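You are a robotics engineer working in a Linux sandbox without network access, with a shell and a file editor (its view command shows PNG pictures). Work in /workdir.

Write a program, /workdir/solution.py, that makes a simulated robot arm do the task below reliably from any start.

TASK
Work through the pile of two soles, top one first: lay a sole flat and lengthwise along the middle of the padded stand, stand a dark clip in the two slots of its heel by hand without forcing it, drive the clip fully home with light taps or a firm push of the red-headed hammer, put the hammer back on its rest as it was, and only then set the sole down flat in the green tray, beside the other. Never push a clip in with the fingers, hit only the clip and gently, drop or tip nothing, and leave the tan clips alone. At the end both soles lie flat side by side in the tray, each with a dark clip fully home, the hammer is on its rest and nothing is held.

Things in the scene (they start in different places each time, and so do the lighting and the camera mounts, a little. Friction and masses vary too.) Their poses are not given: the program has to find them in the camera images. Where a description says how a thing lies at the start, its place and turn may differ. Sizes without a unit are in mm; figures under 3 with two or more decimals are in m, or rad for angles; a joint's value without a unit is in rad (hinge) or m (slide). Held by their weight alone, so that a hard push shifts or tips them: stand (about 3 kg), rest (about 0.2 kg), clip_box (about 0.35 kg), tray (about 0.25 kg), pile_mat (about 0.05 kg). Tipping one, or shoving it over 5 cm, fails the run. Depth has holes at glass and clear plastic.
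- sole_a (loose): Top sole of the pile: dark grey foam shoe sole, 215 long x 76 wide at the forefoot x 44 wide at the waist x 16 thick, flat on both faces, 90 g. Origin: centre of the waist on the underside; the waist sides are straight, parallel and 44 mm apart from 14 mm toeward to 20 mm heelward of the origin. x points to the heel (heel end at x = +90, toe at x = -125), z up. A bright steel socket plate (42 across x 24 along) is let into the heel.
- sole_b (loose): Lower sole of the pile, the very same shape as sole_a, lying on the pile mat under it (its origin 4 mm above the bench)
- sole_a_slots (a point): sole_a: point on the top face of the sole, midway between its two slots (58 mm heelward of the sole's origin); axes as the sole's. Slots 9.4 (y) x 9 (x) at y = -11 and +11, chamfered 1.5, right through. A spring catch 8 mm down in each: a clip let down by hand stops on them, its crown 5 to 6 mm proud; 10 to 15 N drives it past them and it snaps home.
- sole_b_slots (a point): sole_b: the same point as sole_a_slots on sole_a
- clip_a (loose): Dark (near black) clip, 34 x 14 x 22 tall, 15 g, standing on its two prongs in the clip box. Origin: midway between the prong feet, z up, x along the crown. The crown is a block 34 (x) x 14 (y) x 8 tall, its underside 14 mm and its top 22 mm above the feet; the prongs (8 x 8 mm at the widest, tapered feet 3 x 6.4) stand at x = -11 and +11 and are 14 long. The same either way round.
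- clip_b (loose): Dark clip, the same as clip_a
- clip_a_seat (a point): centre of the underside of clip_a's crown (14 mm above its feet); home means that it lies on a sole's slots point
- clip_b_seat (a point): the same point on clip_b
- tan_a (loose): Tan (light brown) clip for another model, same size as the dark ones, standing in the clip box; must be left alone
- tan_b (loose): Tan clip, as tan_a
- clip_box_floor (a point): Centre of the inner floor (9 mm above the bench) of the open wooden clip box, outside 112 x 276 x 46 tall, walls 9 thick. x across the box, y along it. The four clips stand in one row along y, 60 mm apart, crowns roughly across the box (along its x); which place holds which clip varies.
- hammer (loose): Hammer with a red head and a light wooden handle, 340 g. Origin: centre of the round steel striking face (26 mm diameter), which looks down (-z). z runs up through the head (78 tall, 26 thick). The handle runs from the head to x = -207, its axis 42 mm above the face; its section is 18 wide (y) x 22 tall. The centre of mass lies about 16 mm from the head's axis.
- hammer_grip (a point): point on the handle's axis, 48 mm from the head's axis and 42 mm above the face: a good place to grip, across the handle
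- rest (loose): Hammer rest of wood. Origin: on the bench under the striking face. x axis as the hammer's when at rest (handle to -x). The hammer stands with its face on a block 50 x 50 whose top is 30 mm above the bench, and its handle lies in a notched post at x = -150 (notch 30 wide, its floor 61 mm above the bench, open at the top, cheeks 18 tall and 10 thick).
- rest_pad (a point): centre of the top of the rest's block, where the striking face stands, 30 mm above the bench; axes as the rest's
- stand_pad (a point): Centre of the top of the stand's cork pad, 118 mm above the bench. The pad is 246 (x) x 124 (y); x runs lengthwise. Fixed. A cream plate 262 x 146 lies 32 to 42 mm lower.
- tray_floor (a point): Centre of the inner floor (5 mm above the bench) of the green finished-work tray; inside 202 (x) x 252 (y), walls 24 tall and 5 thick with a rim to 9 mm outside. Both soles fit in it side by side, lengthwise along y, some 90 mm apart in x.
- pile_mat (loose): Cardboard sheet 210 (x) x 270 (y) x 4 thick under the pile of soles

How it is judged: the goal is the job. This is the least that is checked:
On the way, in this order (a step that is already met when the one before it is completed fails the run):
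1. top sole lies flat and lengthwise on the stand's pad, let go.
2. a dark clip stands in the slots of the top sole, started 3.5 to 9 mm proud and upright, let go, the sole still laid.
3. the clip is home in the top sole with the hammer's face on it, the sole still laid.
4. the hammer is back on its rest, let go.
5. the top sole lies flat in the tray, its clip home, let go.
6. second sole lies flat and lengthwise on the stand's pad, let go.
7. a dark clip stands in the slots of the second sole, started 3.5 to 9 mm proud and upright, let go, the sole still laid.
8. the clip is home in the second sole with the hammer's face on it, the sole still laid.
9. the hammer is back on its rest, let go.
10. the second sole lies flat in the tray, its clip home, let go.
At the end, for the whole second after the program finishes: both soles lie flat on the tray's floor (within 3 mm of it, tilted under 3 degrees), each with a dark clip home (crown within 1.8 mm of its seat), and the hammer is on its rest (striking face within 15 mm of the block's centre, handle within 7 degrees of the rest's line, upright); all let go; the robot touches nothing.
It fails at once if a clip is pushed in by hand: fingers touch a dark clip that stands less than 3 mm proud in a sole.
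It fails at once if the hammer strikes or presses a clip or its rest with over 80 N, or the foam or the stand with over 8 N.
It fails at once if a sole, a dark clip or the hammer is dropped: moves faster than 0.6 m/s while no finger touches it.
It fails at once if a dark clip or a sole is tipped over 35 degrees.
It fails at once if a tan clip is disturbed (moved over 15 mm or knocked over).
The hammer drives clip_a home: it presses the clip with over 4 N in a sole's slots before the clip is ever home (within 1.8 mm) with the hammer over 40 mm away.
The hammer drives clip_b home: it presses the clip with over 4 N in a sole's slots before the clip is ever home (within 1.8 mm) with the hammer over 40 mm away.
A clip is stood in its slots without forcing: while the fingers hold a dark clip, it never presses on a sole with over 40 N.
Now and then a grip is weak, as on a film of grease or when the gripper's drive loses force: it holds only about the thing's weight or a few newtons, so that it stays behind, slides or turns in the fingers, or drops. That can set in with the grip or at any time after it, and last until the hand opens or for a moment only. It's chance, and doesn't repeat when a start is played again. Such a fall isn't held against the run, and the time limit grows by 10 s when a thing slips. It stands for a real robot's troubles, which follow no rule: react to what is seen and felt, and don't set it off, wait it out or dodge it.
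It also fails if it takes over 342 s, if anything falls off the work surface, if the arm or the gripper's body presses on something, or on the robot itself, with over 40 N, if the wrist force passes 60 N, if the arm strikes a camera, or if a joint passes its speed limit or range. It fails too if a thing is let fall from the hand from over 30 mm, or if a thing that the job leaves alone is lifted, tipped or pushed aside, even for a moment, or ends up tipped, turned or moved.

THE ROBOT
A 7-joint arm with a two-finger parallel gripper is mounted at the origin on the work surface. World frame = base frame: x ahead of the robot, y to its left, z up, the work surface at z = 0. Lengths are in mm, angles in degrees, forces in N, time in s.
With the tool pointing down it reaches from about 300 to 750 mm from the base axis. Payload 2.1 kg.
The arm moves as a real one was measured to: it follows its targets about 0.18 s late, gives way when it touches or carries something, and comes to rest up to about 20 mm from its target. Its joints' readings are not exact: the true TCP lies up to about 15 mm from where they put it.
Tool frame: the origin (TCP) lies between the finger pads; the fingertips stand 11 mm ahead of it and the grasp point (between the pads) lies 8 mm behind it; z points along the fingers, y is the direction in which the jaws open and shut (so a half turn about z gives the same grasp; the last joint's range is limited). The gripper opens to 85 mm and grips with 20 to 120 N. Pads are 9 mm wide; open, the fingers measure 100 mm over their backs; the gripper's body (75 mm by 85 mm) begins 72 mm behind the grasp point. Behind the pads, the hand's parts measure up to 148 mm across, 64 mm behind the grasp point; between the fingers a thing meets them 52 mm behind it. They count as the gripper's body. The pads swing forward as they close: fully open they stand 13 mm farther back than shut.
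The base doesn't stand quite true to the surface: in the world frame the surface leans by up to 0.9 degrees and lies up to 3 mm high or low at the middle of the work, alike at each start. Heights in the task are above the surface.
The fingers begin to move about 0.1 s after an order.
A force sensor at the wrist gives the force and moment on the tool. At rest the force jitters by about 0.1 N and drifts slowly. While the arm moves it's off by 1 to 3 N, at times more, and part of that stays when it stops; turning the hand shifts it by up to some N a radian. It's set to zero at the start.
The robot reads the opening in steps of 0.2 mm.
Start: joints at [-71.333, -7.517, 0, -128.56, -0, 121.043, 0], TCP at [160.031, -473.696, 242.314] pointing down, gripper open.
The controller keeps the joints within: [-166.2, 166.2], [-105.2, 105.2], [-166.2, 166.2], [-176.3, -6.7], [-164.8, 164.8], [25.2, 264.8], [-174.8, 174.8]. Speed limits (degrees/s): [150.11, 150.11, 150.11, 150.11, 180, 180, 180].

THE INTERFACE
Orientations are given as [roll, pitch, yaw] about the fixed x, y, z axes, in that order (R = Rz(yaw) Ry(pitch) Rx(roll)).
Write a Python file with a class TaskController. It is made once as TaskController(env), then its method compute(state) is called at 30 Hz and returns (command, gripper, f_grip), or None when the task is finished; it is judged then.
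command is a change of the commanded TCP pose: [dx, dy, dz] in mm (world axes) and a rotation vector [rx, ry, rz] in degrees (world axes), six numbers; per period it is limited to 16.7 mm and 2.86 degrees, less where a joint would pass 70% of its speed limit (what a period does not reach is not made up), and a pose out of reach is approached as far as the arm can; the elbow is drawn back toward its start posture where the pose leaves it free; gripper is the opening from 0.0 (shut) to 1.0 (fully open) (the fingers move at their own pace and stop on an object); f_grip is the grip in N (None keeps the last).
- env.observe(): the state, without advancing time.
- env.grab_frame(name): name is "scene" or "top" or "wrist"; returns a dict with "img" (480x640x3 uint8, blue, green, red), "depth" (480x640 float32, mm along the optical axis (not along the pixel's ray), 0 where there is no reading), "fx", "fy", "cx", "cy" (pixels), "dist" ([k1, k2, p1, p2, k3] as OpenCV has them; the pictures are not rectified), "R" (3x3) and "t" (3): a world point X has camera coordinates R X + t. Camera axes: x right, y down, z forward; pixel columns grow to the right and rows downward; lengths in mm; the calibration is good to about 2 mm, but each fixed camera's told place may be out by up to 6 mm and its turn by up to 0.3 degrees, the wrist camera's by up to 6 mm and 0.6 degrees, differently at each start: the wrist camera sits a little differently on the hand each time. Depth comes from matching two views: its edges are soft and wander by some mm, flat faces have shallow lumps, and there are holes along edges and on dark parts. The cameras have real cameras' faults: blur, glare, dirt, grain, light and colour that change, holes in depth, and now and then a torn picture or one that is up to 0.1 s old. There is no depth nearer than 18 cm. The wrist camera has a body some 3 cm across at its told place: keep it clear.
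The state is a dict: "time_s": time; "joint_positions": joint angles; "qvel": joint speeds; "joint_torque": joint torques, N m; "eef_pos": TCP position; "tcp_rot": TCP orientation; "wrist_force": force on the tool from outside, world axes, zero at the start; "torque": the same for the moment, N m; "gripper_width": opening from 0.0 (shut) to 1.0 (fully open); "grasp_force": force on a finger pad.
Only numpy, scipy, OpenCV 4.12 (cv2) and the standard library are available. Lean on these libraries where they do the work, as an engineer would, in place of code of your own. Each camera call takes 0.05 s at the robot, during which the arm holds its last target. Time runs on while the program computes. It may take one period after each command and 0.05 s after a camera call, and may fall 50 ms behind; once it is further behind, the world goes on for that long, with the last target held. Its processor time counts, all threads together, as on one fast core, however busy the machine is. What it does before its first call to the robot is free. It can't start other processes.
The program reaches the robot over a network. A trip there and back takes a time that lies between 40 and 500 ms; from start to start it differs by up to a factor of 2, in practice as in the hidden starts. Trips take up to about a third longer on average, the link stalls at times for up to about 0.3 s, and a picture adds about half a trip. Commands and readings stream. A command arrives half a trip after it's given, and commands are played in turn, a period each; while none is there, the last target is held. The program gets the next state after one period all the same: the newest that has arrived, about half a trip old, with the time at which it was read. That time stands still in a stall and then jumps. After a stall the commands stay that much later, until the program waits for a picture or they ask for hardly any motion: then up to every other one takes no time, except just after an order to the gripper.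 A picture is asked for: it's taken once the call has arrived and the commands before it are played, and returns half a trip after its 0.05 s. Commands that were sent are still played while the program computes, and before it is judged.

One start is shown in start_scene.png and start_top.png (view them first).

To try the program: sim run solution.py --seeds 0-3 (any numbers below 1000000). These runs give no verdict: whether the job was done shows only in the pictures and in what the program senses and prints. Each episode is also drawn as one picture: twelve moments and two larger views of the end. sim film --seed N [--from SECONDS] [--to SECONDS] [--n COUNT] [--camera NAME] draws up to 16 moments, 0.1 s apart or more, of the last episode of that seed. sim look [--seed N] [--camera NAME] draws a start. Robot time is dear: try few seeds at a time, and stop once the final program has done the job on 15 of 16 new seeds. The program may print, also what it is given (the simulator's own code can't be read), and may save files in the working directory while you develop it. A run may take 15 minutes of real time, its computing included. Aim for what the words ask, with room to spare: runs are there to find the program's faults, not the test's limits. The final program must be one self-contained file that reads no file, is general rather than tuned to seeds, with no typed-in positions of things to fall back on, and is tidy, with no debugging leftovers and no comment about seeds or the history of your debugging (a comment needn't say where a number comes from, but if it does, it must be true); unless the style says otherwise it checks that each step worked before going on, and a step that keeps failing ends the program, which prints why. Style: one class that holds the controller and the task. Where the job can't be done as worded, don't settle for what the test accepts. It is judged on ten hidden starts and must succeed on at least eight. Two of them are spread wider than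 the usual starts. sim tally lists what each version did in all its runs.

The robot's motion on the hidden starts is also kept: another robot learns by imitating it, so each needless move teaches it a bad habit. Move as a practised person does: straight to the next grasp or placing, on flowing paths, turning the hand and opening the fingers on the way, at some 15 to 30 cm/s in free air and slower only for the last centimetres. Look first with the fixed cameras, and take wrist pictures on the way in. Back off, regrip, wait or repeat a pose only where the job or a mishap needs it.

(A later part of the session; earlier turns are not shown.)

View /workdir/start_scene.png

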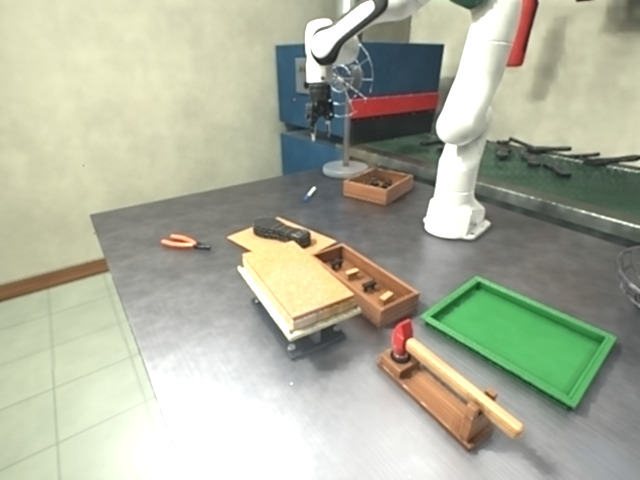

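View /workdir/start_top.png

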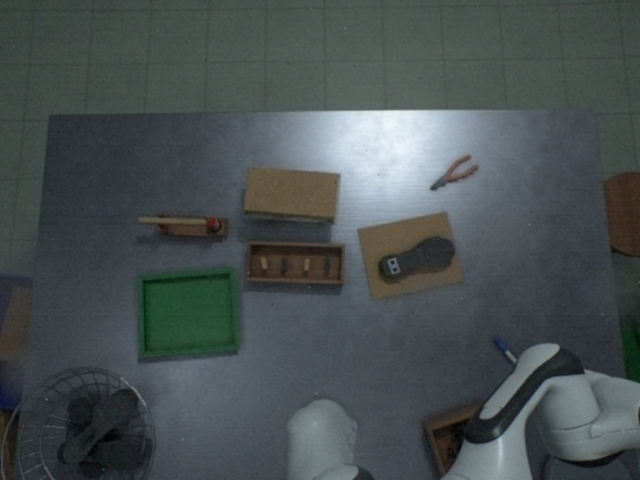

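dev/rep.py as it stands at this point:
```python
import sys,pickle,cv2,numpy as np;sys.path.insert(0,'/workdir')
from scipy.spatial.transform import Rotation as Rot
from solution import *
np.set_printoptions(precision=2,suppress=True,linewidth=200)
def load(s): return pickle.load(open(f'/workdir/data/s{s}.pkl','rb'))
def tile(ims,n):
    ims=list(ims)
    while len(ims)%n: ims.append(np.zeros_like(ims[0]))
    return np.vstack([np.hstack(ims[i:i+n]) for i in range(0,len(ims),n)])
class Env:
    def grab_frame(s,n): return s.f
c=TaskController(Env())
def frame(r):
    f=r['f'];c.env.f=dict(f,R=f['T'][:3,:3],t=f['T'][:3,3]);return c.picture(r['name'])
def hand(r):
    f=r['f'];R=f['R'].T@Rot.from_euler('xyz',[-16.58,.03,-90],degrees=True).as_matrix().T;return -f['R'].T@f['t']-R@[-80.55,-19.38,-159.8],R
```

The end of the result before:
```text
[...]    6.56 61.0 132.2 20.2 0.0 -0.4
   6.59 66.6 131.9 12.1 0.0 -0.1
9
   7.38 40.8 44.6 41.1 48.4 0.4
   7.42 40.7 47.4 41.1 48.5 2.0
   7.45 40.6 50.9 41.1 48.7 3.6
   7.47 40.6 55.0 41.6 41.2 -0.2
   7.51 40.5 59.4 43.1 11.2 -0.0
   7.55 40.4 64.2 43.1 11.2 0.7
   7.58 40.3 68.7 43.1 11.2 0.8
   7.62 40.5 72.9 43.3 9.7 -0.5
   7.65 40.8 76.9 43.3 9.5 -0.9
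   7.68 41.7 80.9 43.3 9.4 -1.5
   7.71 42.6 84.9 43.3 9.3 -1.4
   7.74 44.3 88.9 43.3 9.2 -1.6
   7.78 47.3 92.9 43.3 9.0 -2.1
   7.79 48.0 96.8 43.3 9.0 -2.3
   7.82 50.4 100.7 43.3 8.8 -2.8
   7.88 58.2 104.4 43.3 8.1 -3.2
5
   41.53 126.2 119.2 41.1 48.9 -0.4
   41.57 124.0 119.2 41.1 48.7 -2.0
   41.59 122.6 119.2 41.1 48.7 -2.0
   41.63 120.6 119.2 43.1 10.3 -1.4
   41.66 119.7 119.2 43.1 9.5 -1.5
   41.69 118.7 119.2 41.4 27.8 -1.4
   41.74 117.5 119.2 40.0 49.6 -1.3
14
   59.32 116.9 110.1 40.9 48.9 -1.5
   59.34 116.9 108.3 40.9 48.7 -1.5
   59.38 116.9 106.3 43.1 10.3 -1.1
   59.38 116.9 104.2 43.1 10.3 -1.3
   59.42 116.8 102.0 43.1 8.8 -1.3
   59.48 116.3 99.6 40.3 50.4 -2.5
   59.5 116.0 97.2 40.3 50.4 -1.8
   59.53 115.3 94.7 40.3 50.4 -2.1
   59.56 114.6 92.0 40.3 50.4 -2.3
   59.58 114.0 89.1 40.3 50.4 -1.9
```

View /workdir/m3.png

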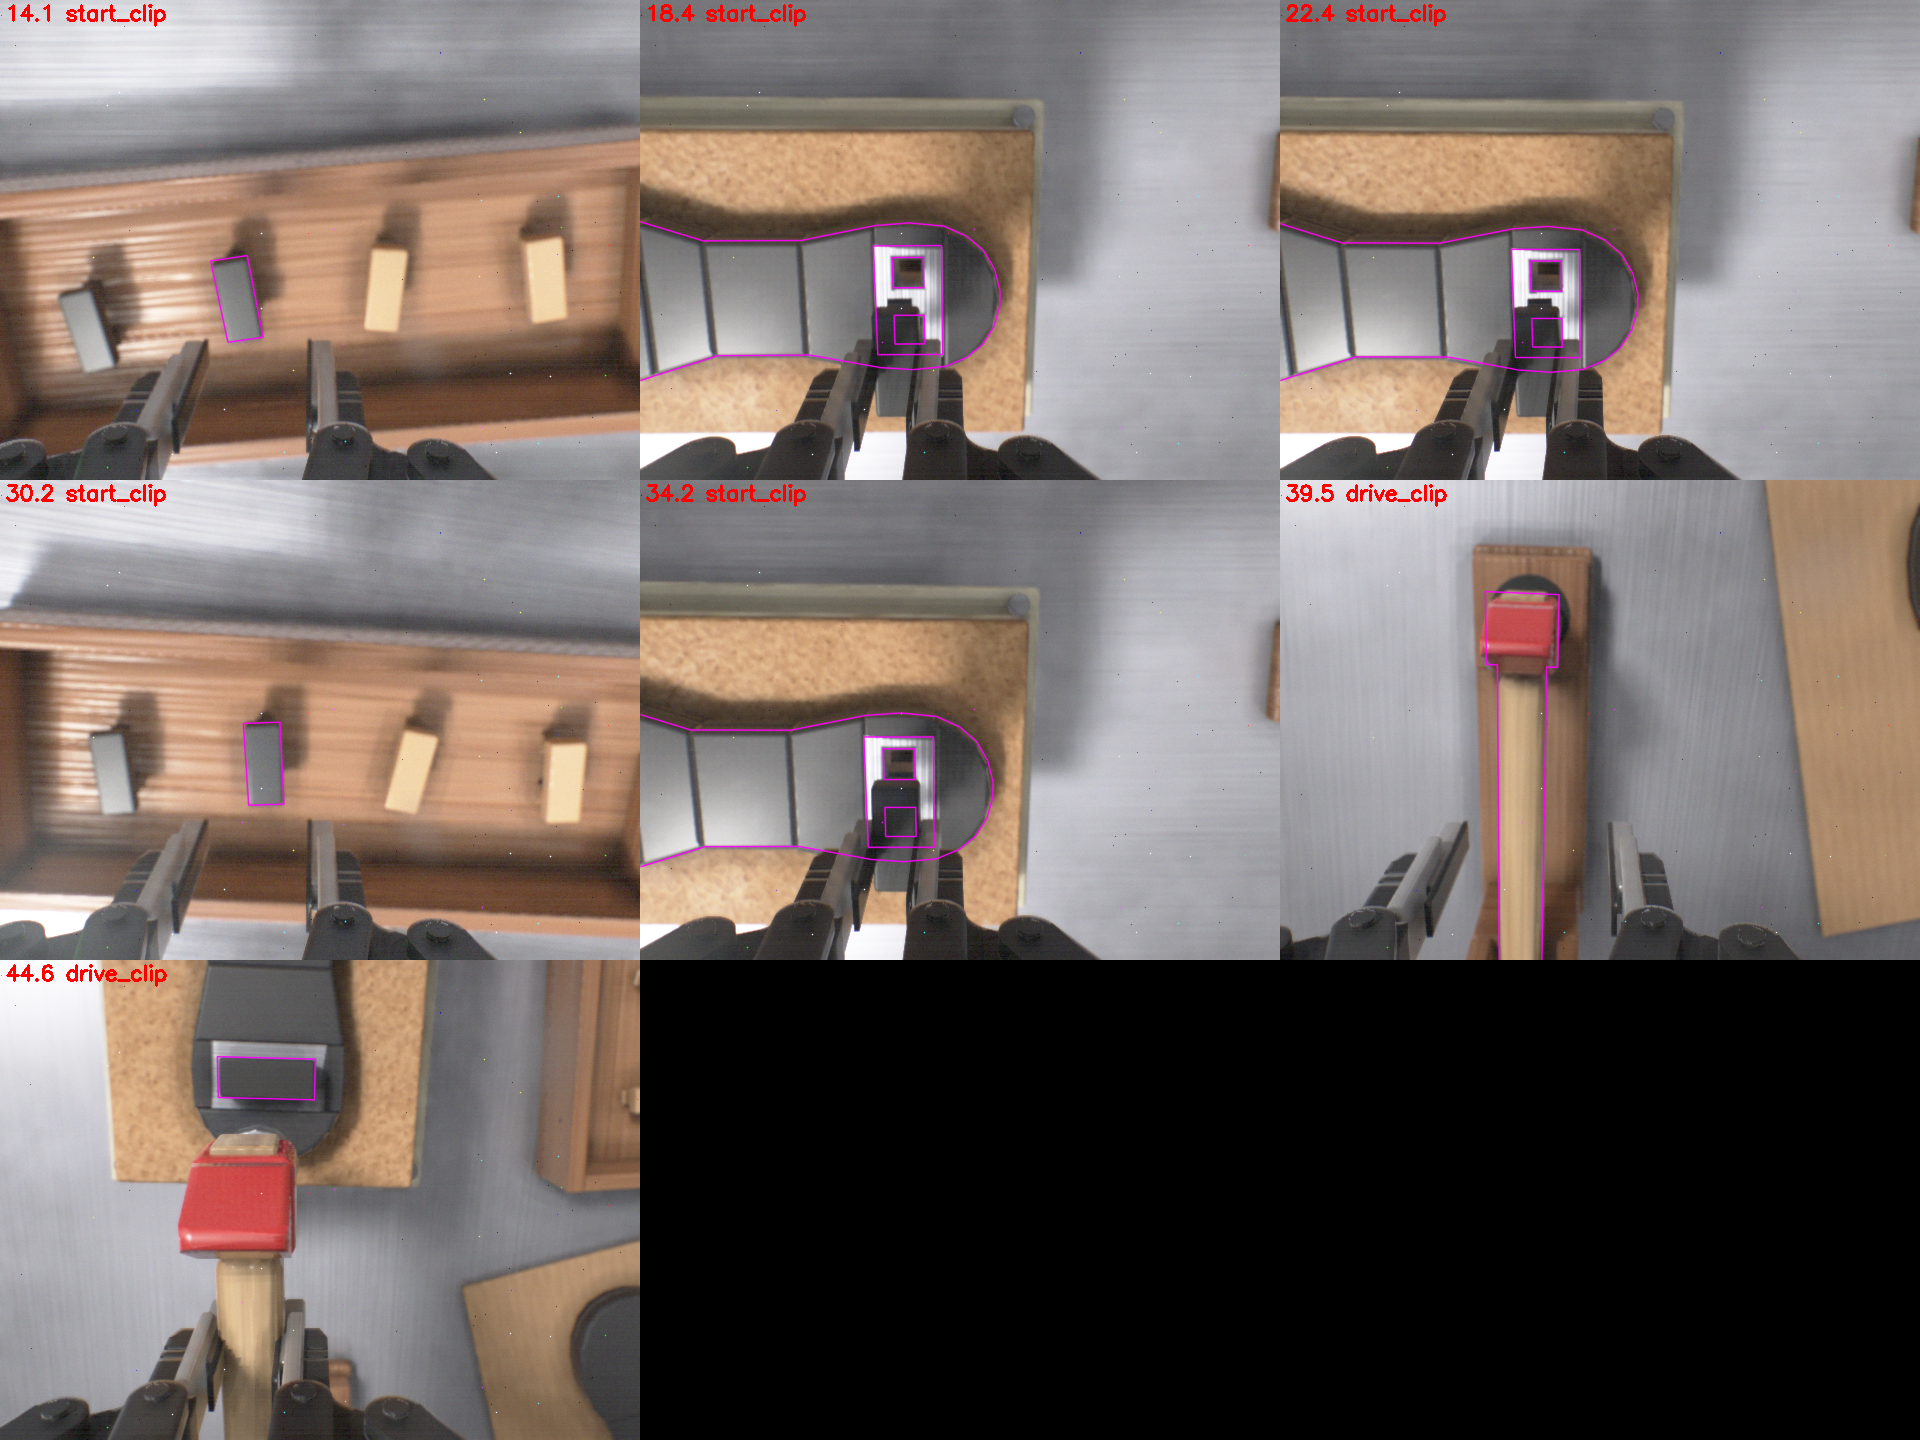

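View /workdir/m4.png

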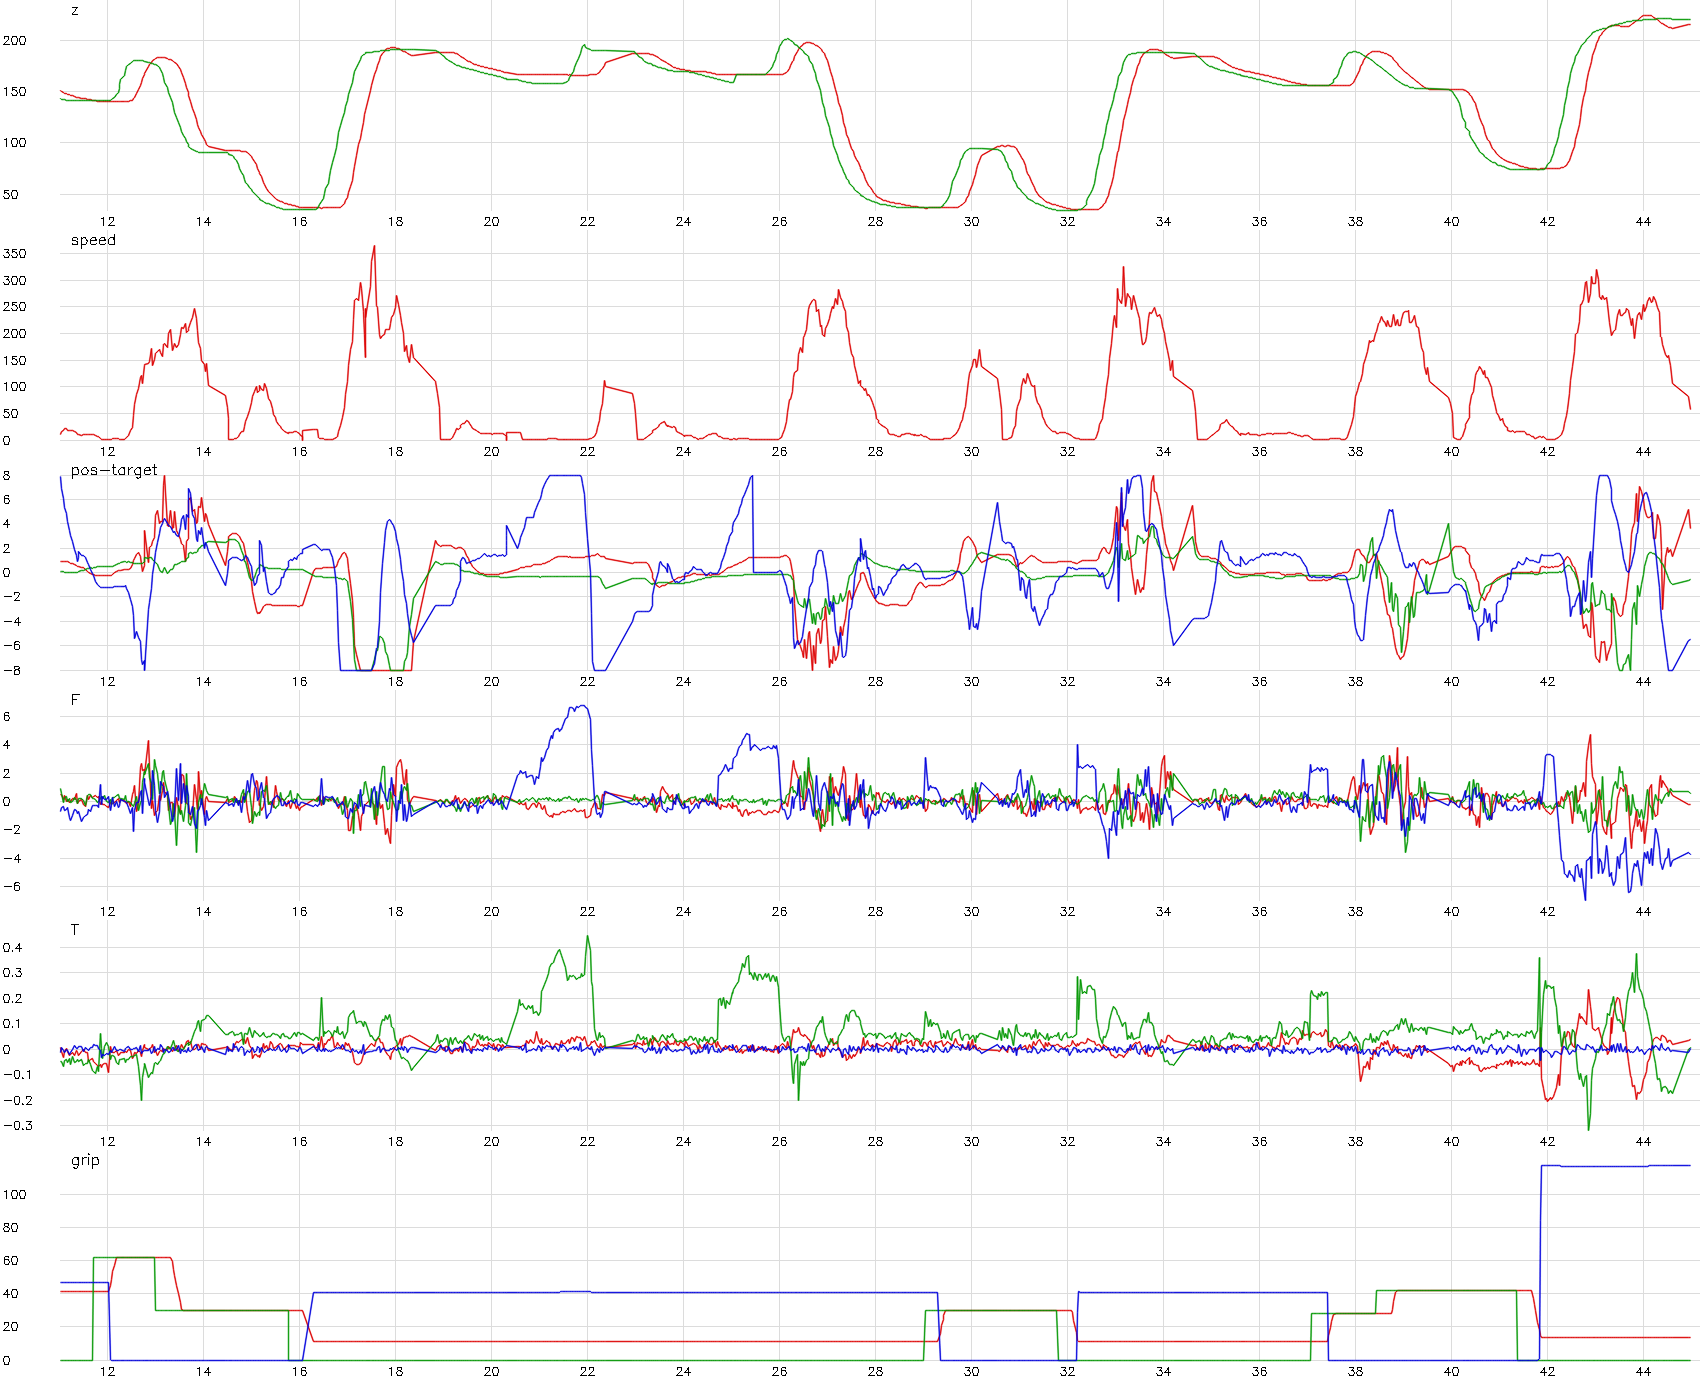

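```bash
cd /workdir/dev; cat > a2.py <<'E'
from rep import *
ims=[]
for s in (1,2,3,4,5,6,7,8,9,10,11,12,13,14,15,16):
    d=load(s);L=d['log'];clip=None
    for r in d['fr']:
        if r['tag']!='start_clip' or not r['calls']: continue
        if r['calls'][0][0]=='crown':
            clip=r['calls'][0][4];k=[i for i,l in enumerate(L) if l[0]['time_s']>r['t'] and l[3]==0]
            i1=[i for i in k if L[i][0]['grasp_force']>32][0];i0=[i for i in k if L[i][0]['grasp_force']>2][0]-1
            g=[c.relative(np.r_[L[i][0]['eef_pos'],L[i][0]['tcp_rot'][2]],clip) for i in (i0,i1)];continue
        f=frame(r);p,R=hand(r);yaw=np.degrees(np.arctan2(R[1,0],R[0,0]));cen=np.r_[p-R[:,2]*g[1][2],yaw]
        im=c.flatten(f,f['img'],cen,(30,10),.25);st=im[40-4:40+17].astype(float).mean(0);ch=(st[:,2]-st[:,0])/(st.sum(1)+30)
        x=(np.arange(241)-120)*.25;gr=gaussian_filter1d(ch,3,order=1);k=(x>9)&(x<25);j=np.argmax(gr*k)
        print(s,r['t'],'pred contact %.1f after %.1f z %.1f'%(g[0][0],g[1][0],g[1][2]),'seen',x[j]-17,'step',round(ch[j+6:j+10].mean()-ch[j-10:j-6].mean(),3))
        im=cv2.resize(im,None,fx=1.5,fy=1.5);cv2.line(im,(int(j*1.5),0),(int(j*1.5),30),(0,255,0));ims.append(im)
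cv2.imwrite('/workdir/m2.png',tile(ims,5))
E
python3 a2.py; python3 show.py 2 64 80 | grep -v line_up; cp ../m.png ../m4.png; python3 a2.py >/dev/null
```

View /workdir/m2.png

View /workdir/m4.png

```text
1 18.2917 pred contact 0.5 after 0.5 z 0.1 seen 0.75 step 0.105
1 60.85 pred contact 1.4 after 1.1 z 0.1 seen 1.75 step 0.122
2 16.9583 pred contact 0.6 after 0.5 z -1.1 seen 0.25 step 0.132
2 62.65 pred contact 0.9 after 0.9 z -1.2 seen 1.0 step 0.13
3 19.1167 pred contact -1.3 after -1.6 z 0.3 seen -1.25 step 0.134
3 21.725 pred contact -1.3 after -1.6 z 0.3 seen -1.25 step 0.138
3 63.6917 pred contact -1.2 after -1.7 z -0.4 seen -1.75 step 0.142
4 16.9417 pred contact 1.8 after 0.8 z -1.2 seen 2.0 step 0.123
4 62.0667 pred contact 1.6 after 0.6 z -1.1 seen 2.5 step 0.128
5 18.875 pred contact 1.7 after 1.2 z -1.9 seen 1.75 step 0.138
5 63.1583 pred contact -0.1 after -0.2 z -0.4 seen 0.25 step 0.132
6 17.2417 pred contact -0.7 after -0.7 z -0.1 seen 0.0 step 0.115
6 63.9917 pred contact -0.5 after -0.5 z 0.4 seen -0.25 step 0.12
7 19.275 pred contact 1.1 after 0.3 z -1.7 seen 1.75 step 0.099
7 62.6833 pred contact 1.6 after 0.7 z -1.8 seen 2.25 step 0.109
8 16.75 pred contact 1.6 after 1.6 z -1.4 seen 1.75 step 0.097
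8 60.7917 pred contact 1.5 after 1.5 z -1.1 seen 1.75 step 0.095
9 18.5583 pred contact 1.1 after 1.1 z -1.2 seen 1.25 step 0.138
9 60.9417 pred contact 1.0 after 0.9 z -0.2 seen 1.25 step 0.14
10 18.0917 pred contact 1.2 after 0.7 z -1.5 seen 1.75 step 0.098
10 62.8917 pred contact 1.6 after 0.7 z -1.2 seen 1.75 step 0.101
11 22.725 pred contact 0.4 after 0.1 z -1.7 seen 0.75 step 0.15
11 67.4833 pred contact 2.0 after 1.8 z -0.4 seen 2.5 step 0.122
12 22.75 pred contact -0.8 after -0.9 z -0.5 seen -0.5 step 0.159
12 69.5083 pred contact 0.2 after 0.2 z -0.2 seen 0.25 step 0.138
13 22.5333 pred contact 1.1 after 1.1 z -1.7 seen 1.5 step 0.144
13 69.2833 pred contact 0.6 after 0.6 z -1.5 seen 0.75 step 0.147
14 18.375 pred contact 2.6 after -0.1 z -2.3 seen 2.5 step 0.126
14 22.3833 pred contact 2.6 after -0.1 z -2.3 seen 2.75 step 0.132
14 34.2167 pred contact -0.7 after -0.7 z -0.3 seen -0.5 step 0.132
14 78.2917 pred contact 1.6 after 0.8 z -1.7 seen 1.75 step 0.152
15 16.5917 pred contact 0.8 after 0.0 z -1.5 seen 0.75 step 0.091
15 60.8167 pred contact 1.5 after 0.5 z -1.1 seen 2.25 step 0.131
16 18.5667 pred contact 1.9 after 0.7 z -1.9 seen 2.5 step 0.098
16 62.575 pred contact -0.2 after -0.2 z 0.3 seen 0.75 step 0.105
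  65.8 set_down err [-0.78 -0.21 -0.02 -0.15] F [-0.3   0.13  2.07] -0.09
  66.1 == drive_clip
  68.5 locate hammer -> [552.43 166.03  89.77 -94.9 ] rel [ 0.02  0.96 -0.23 -0.33] 0.30 0.96
  70.6 grasp 13.86 118.22 err [ 0.65 -0.72  1.41  0.17]
  73.0 locate crown -> [652.32  37.34 156.43  -2.74] rel [-1.49  0.87  0.79  0.08] 0.94 0.99
  78.9 set_down err [ 2.7  -0.54  7.8   0.1 ] F [-0.63 -0.13  3.1 ] -0.08
  79.3 == store_sole
```

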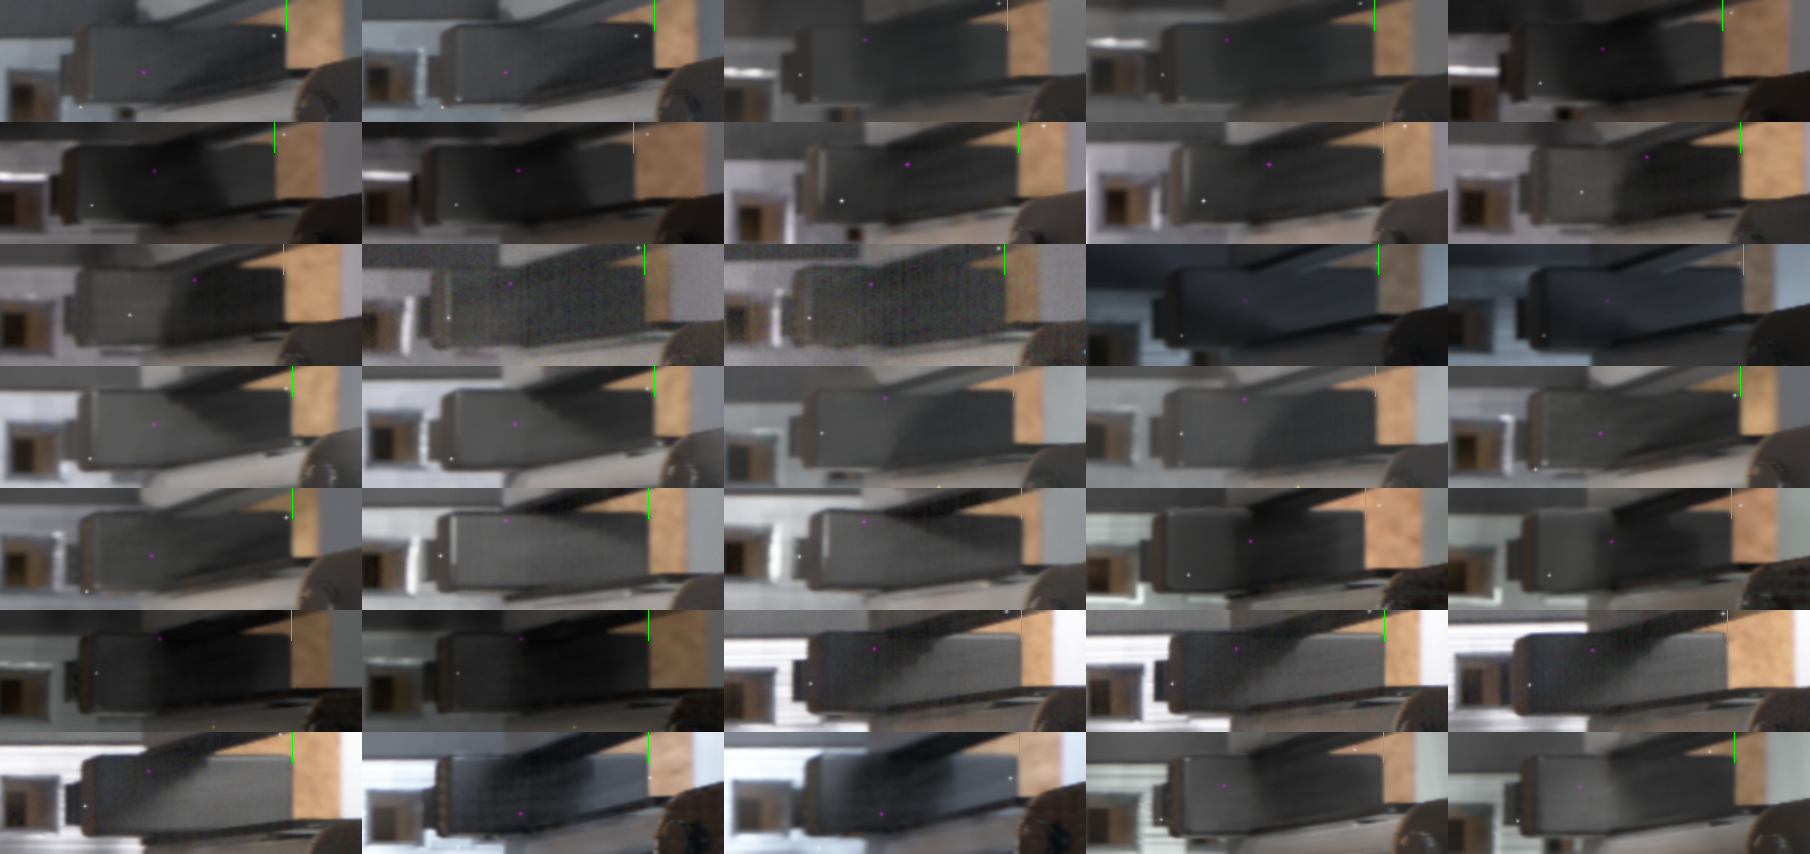

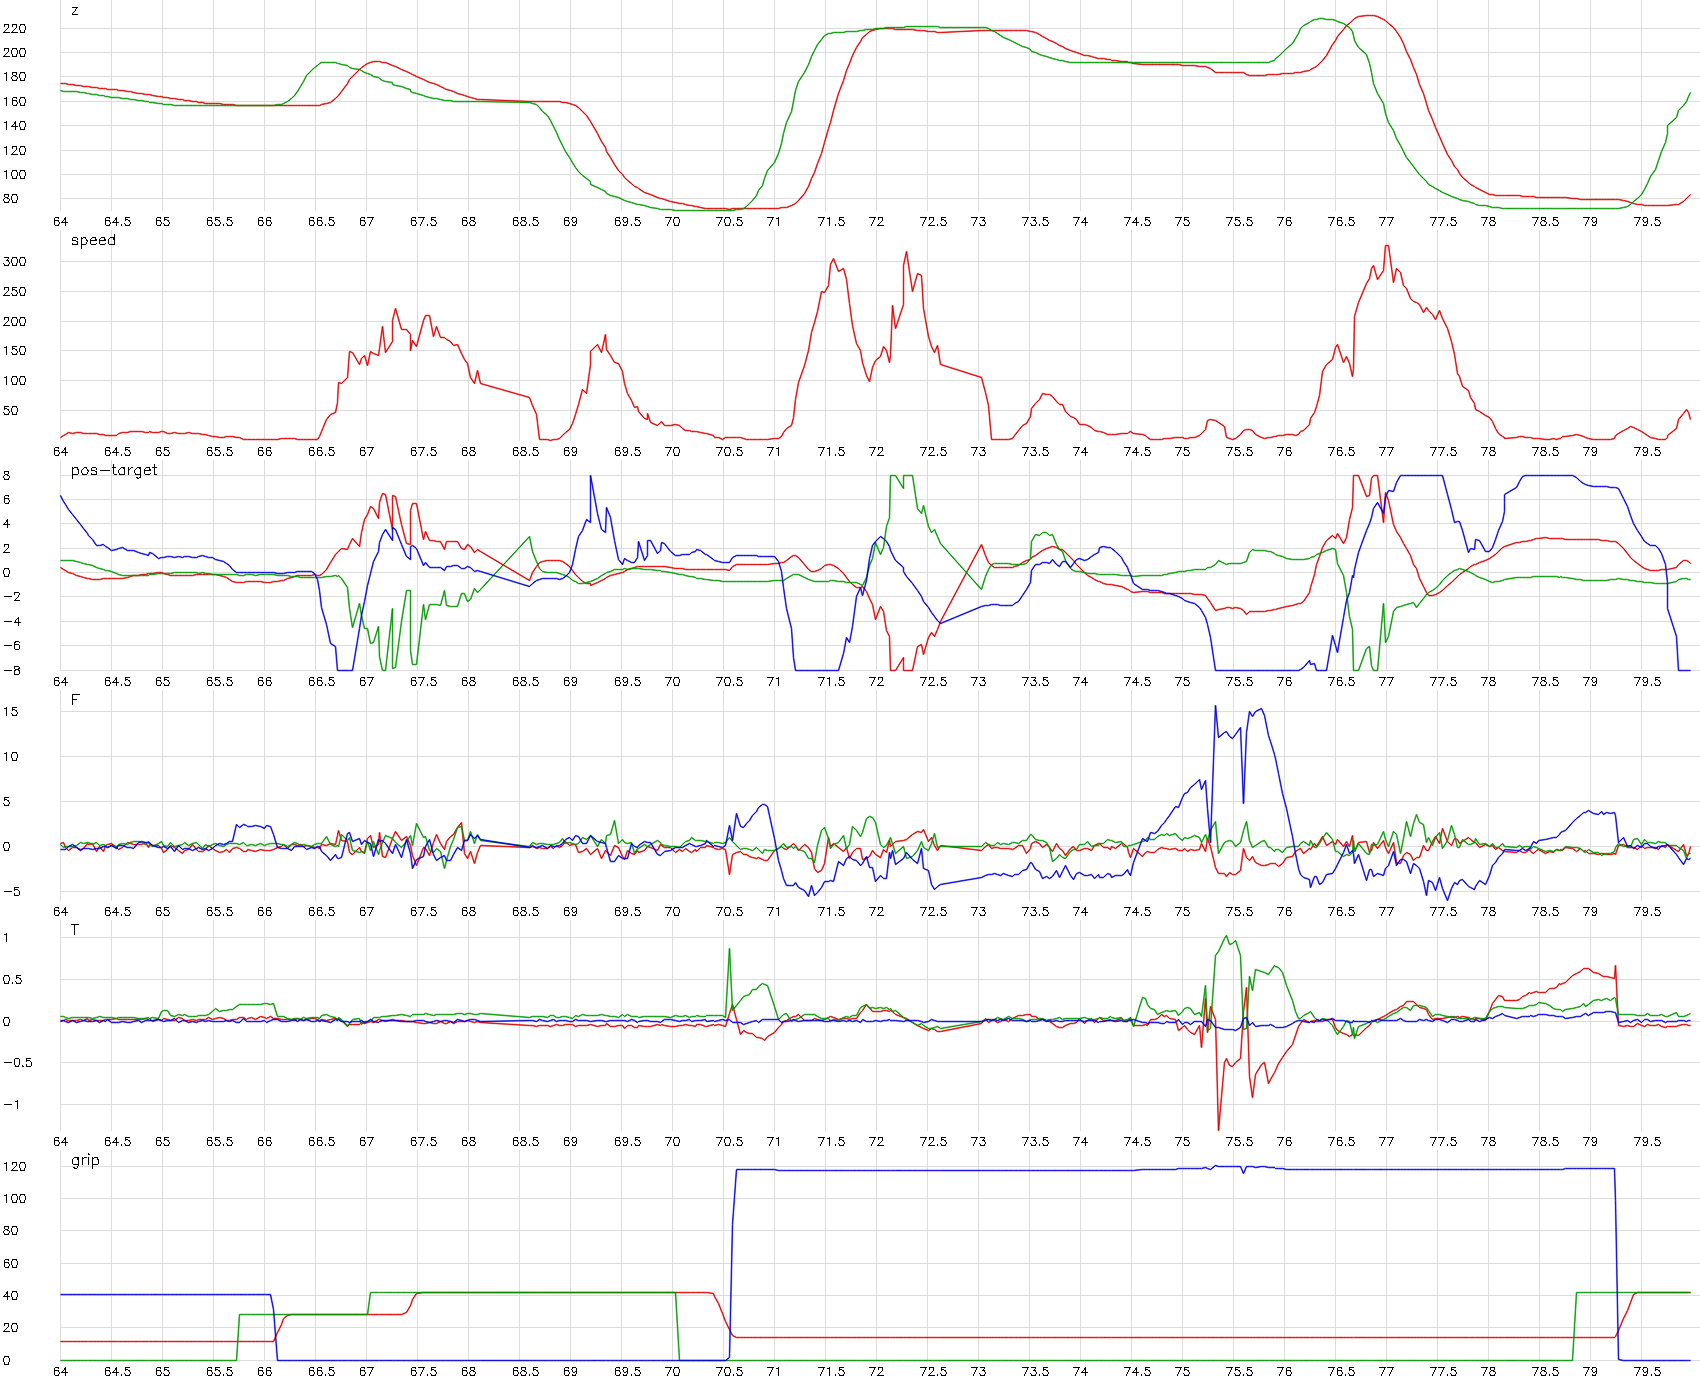

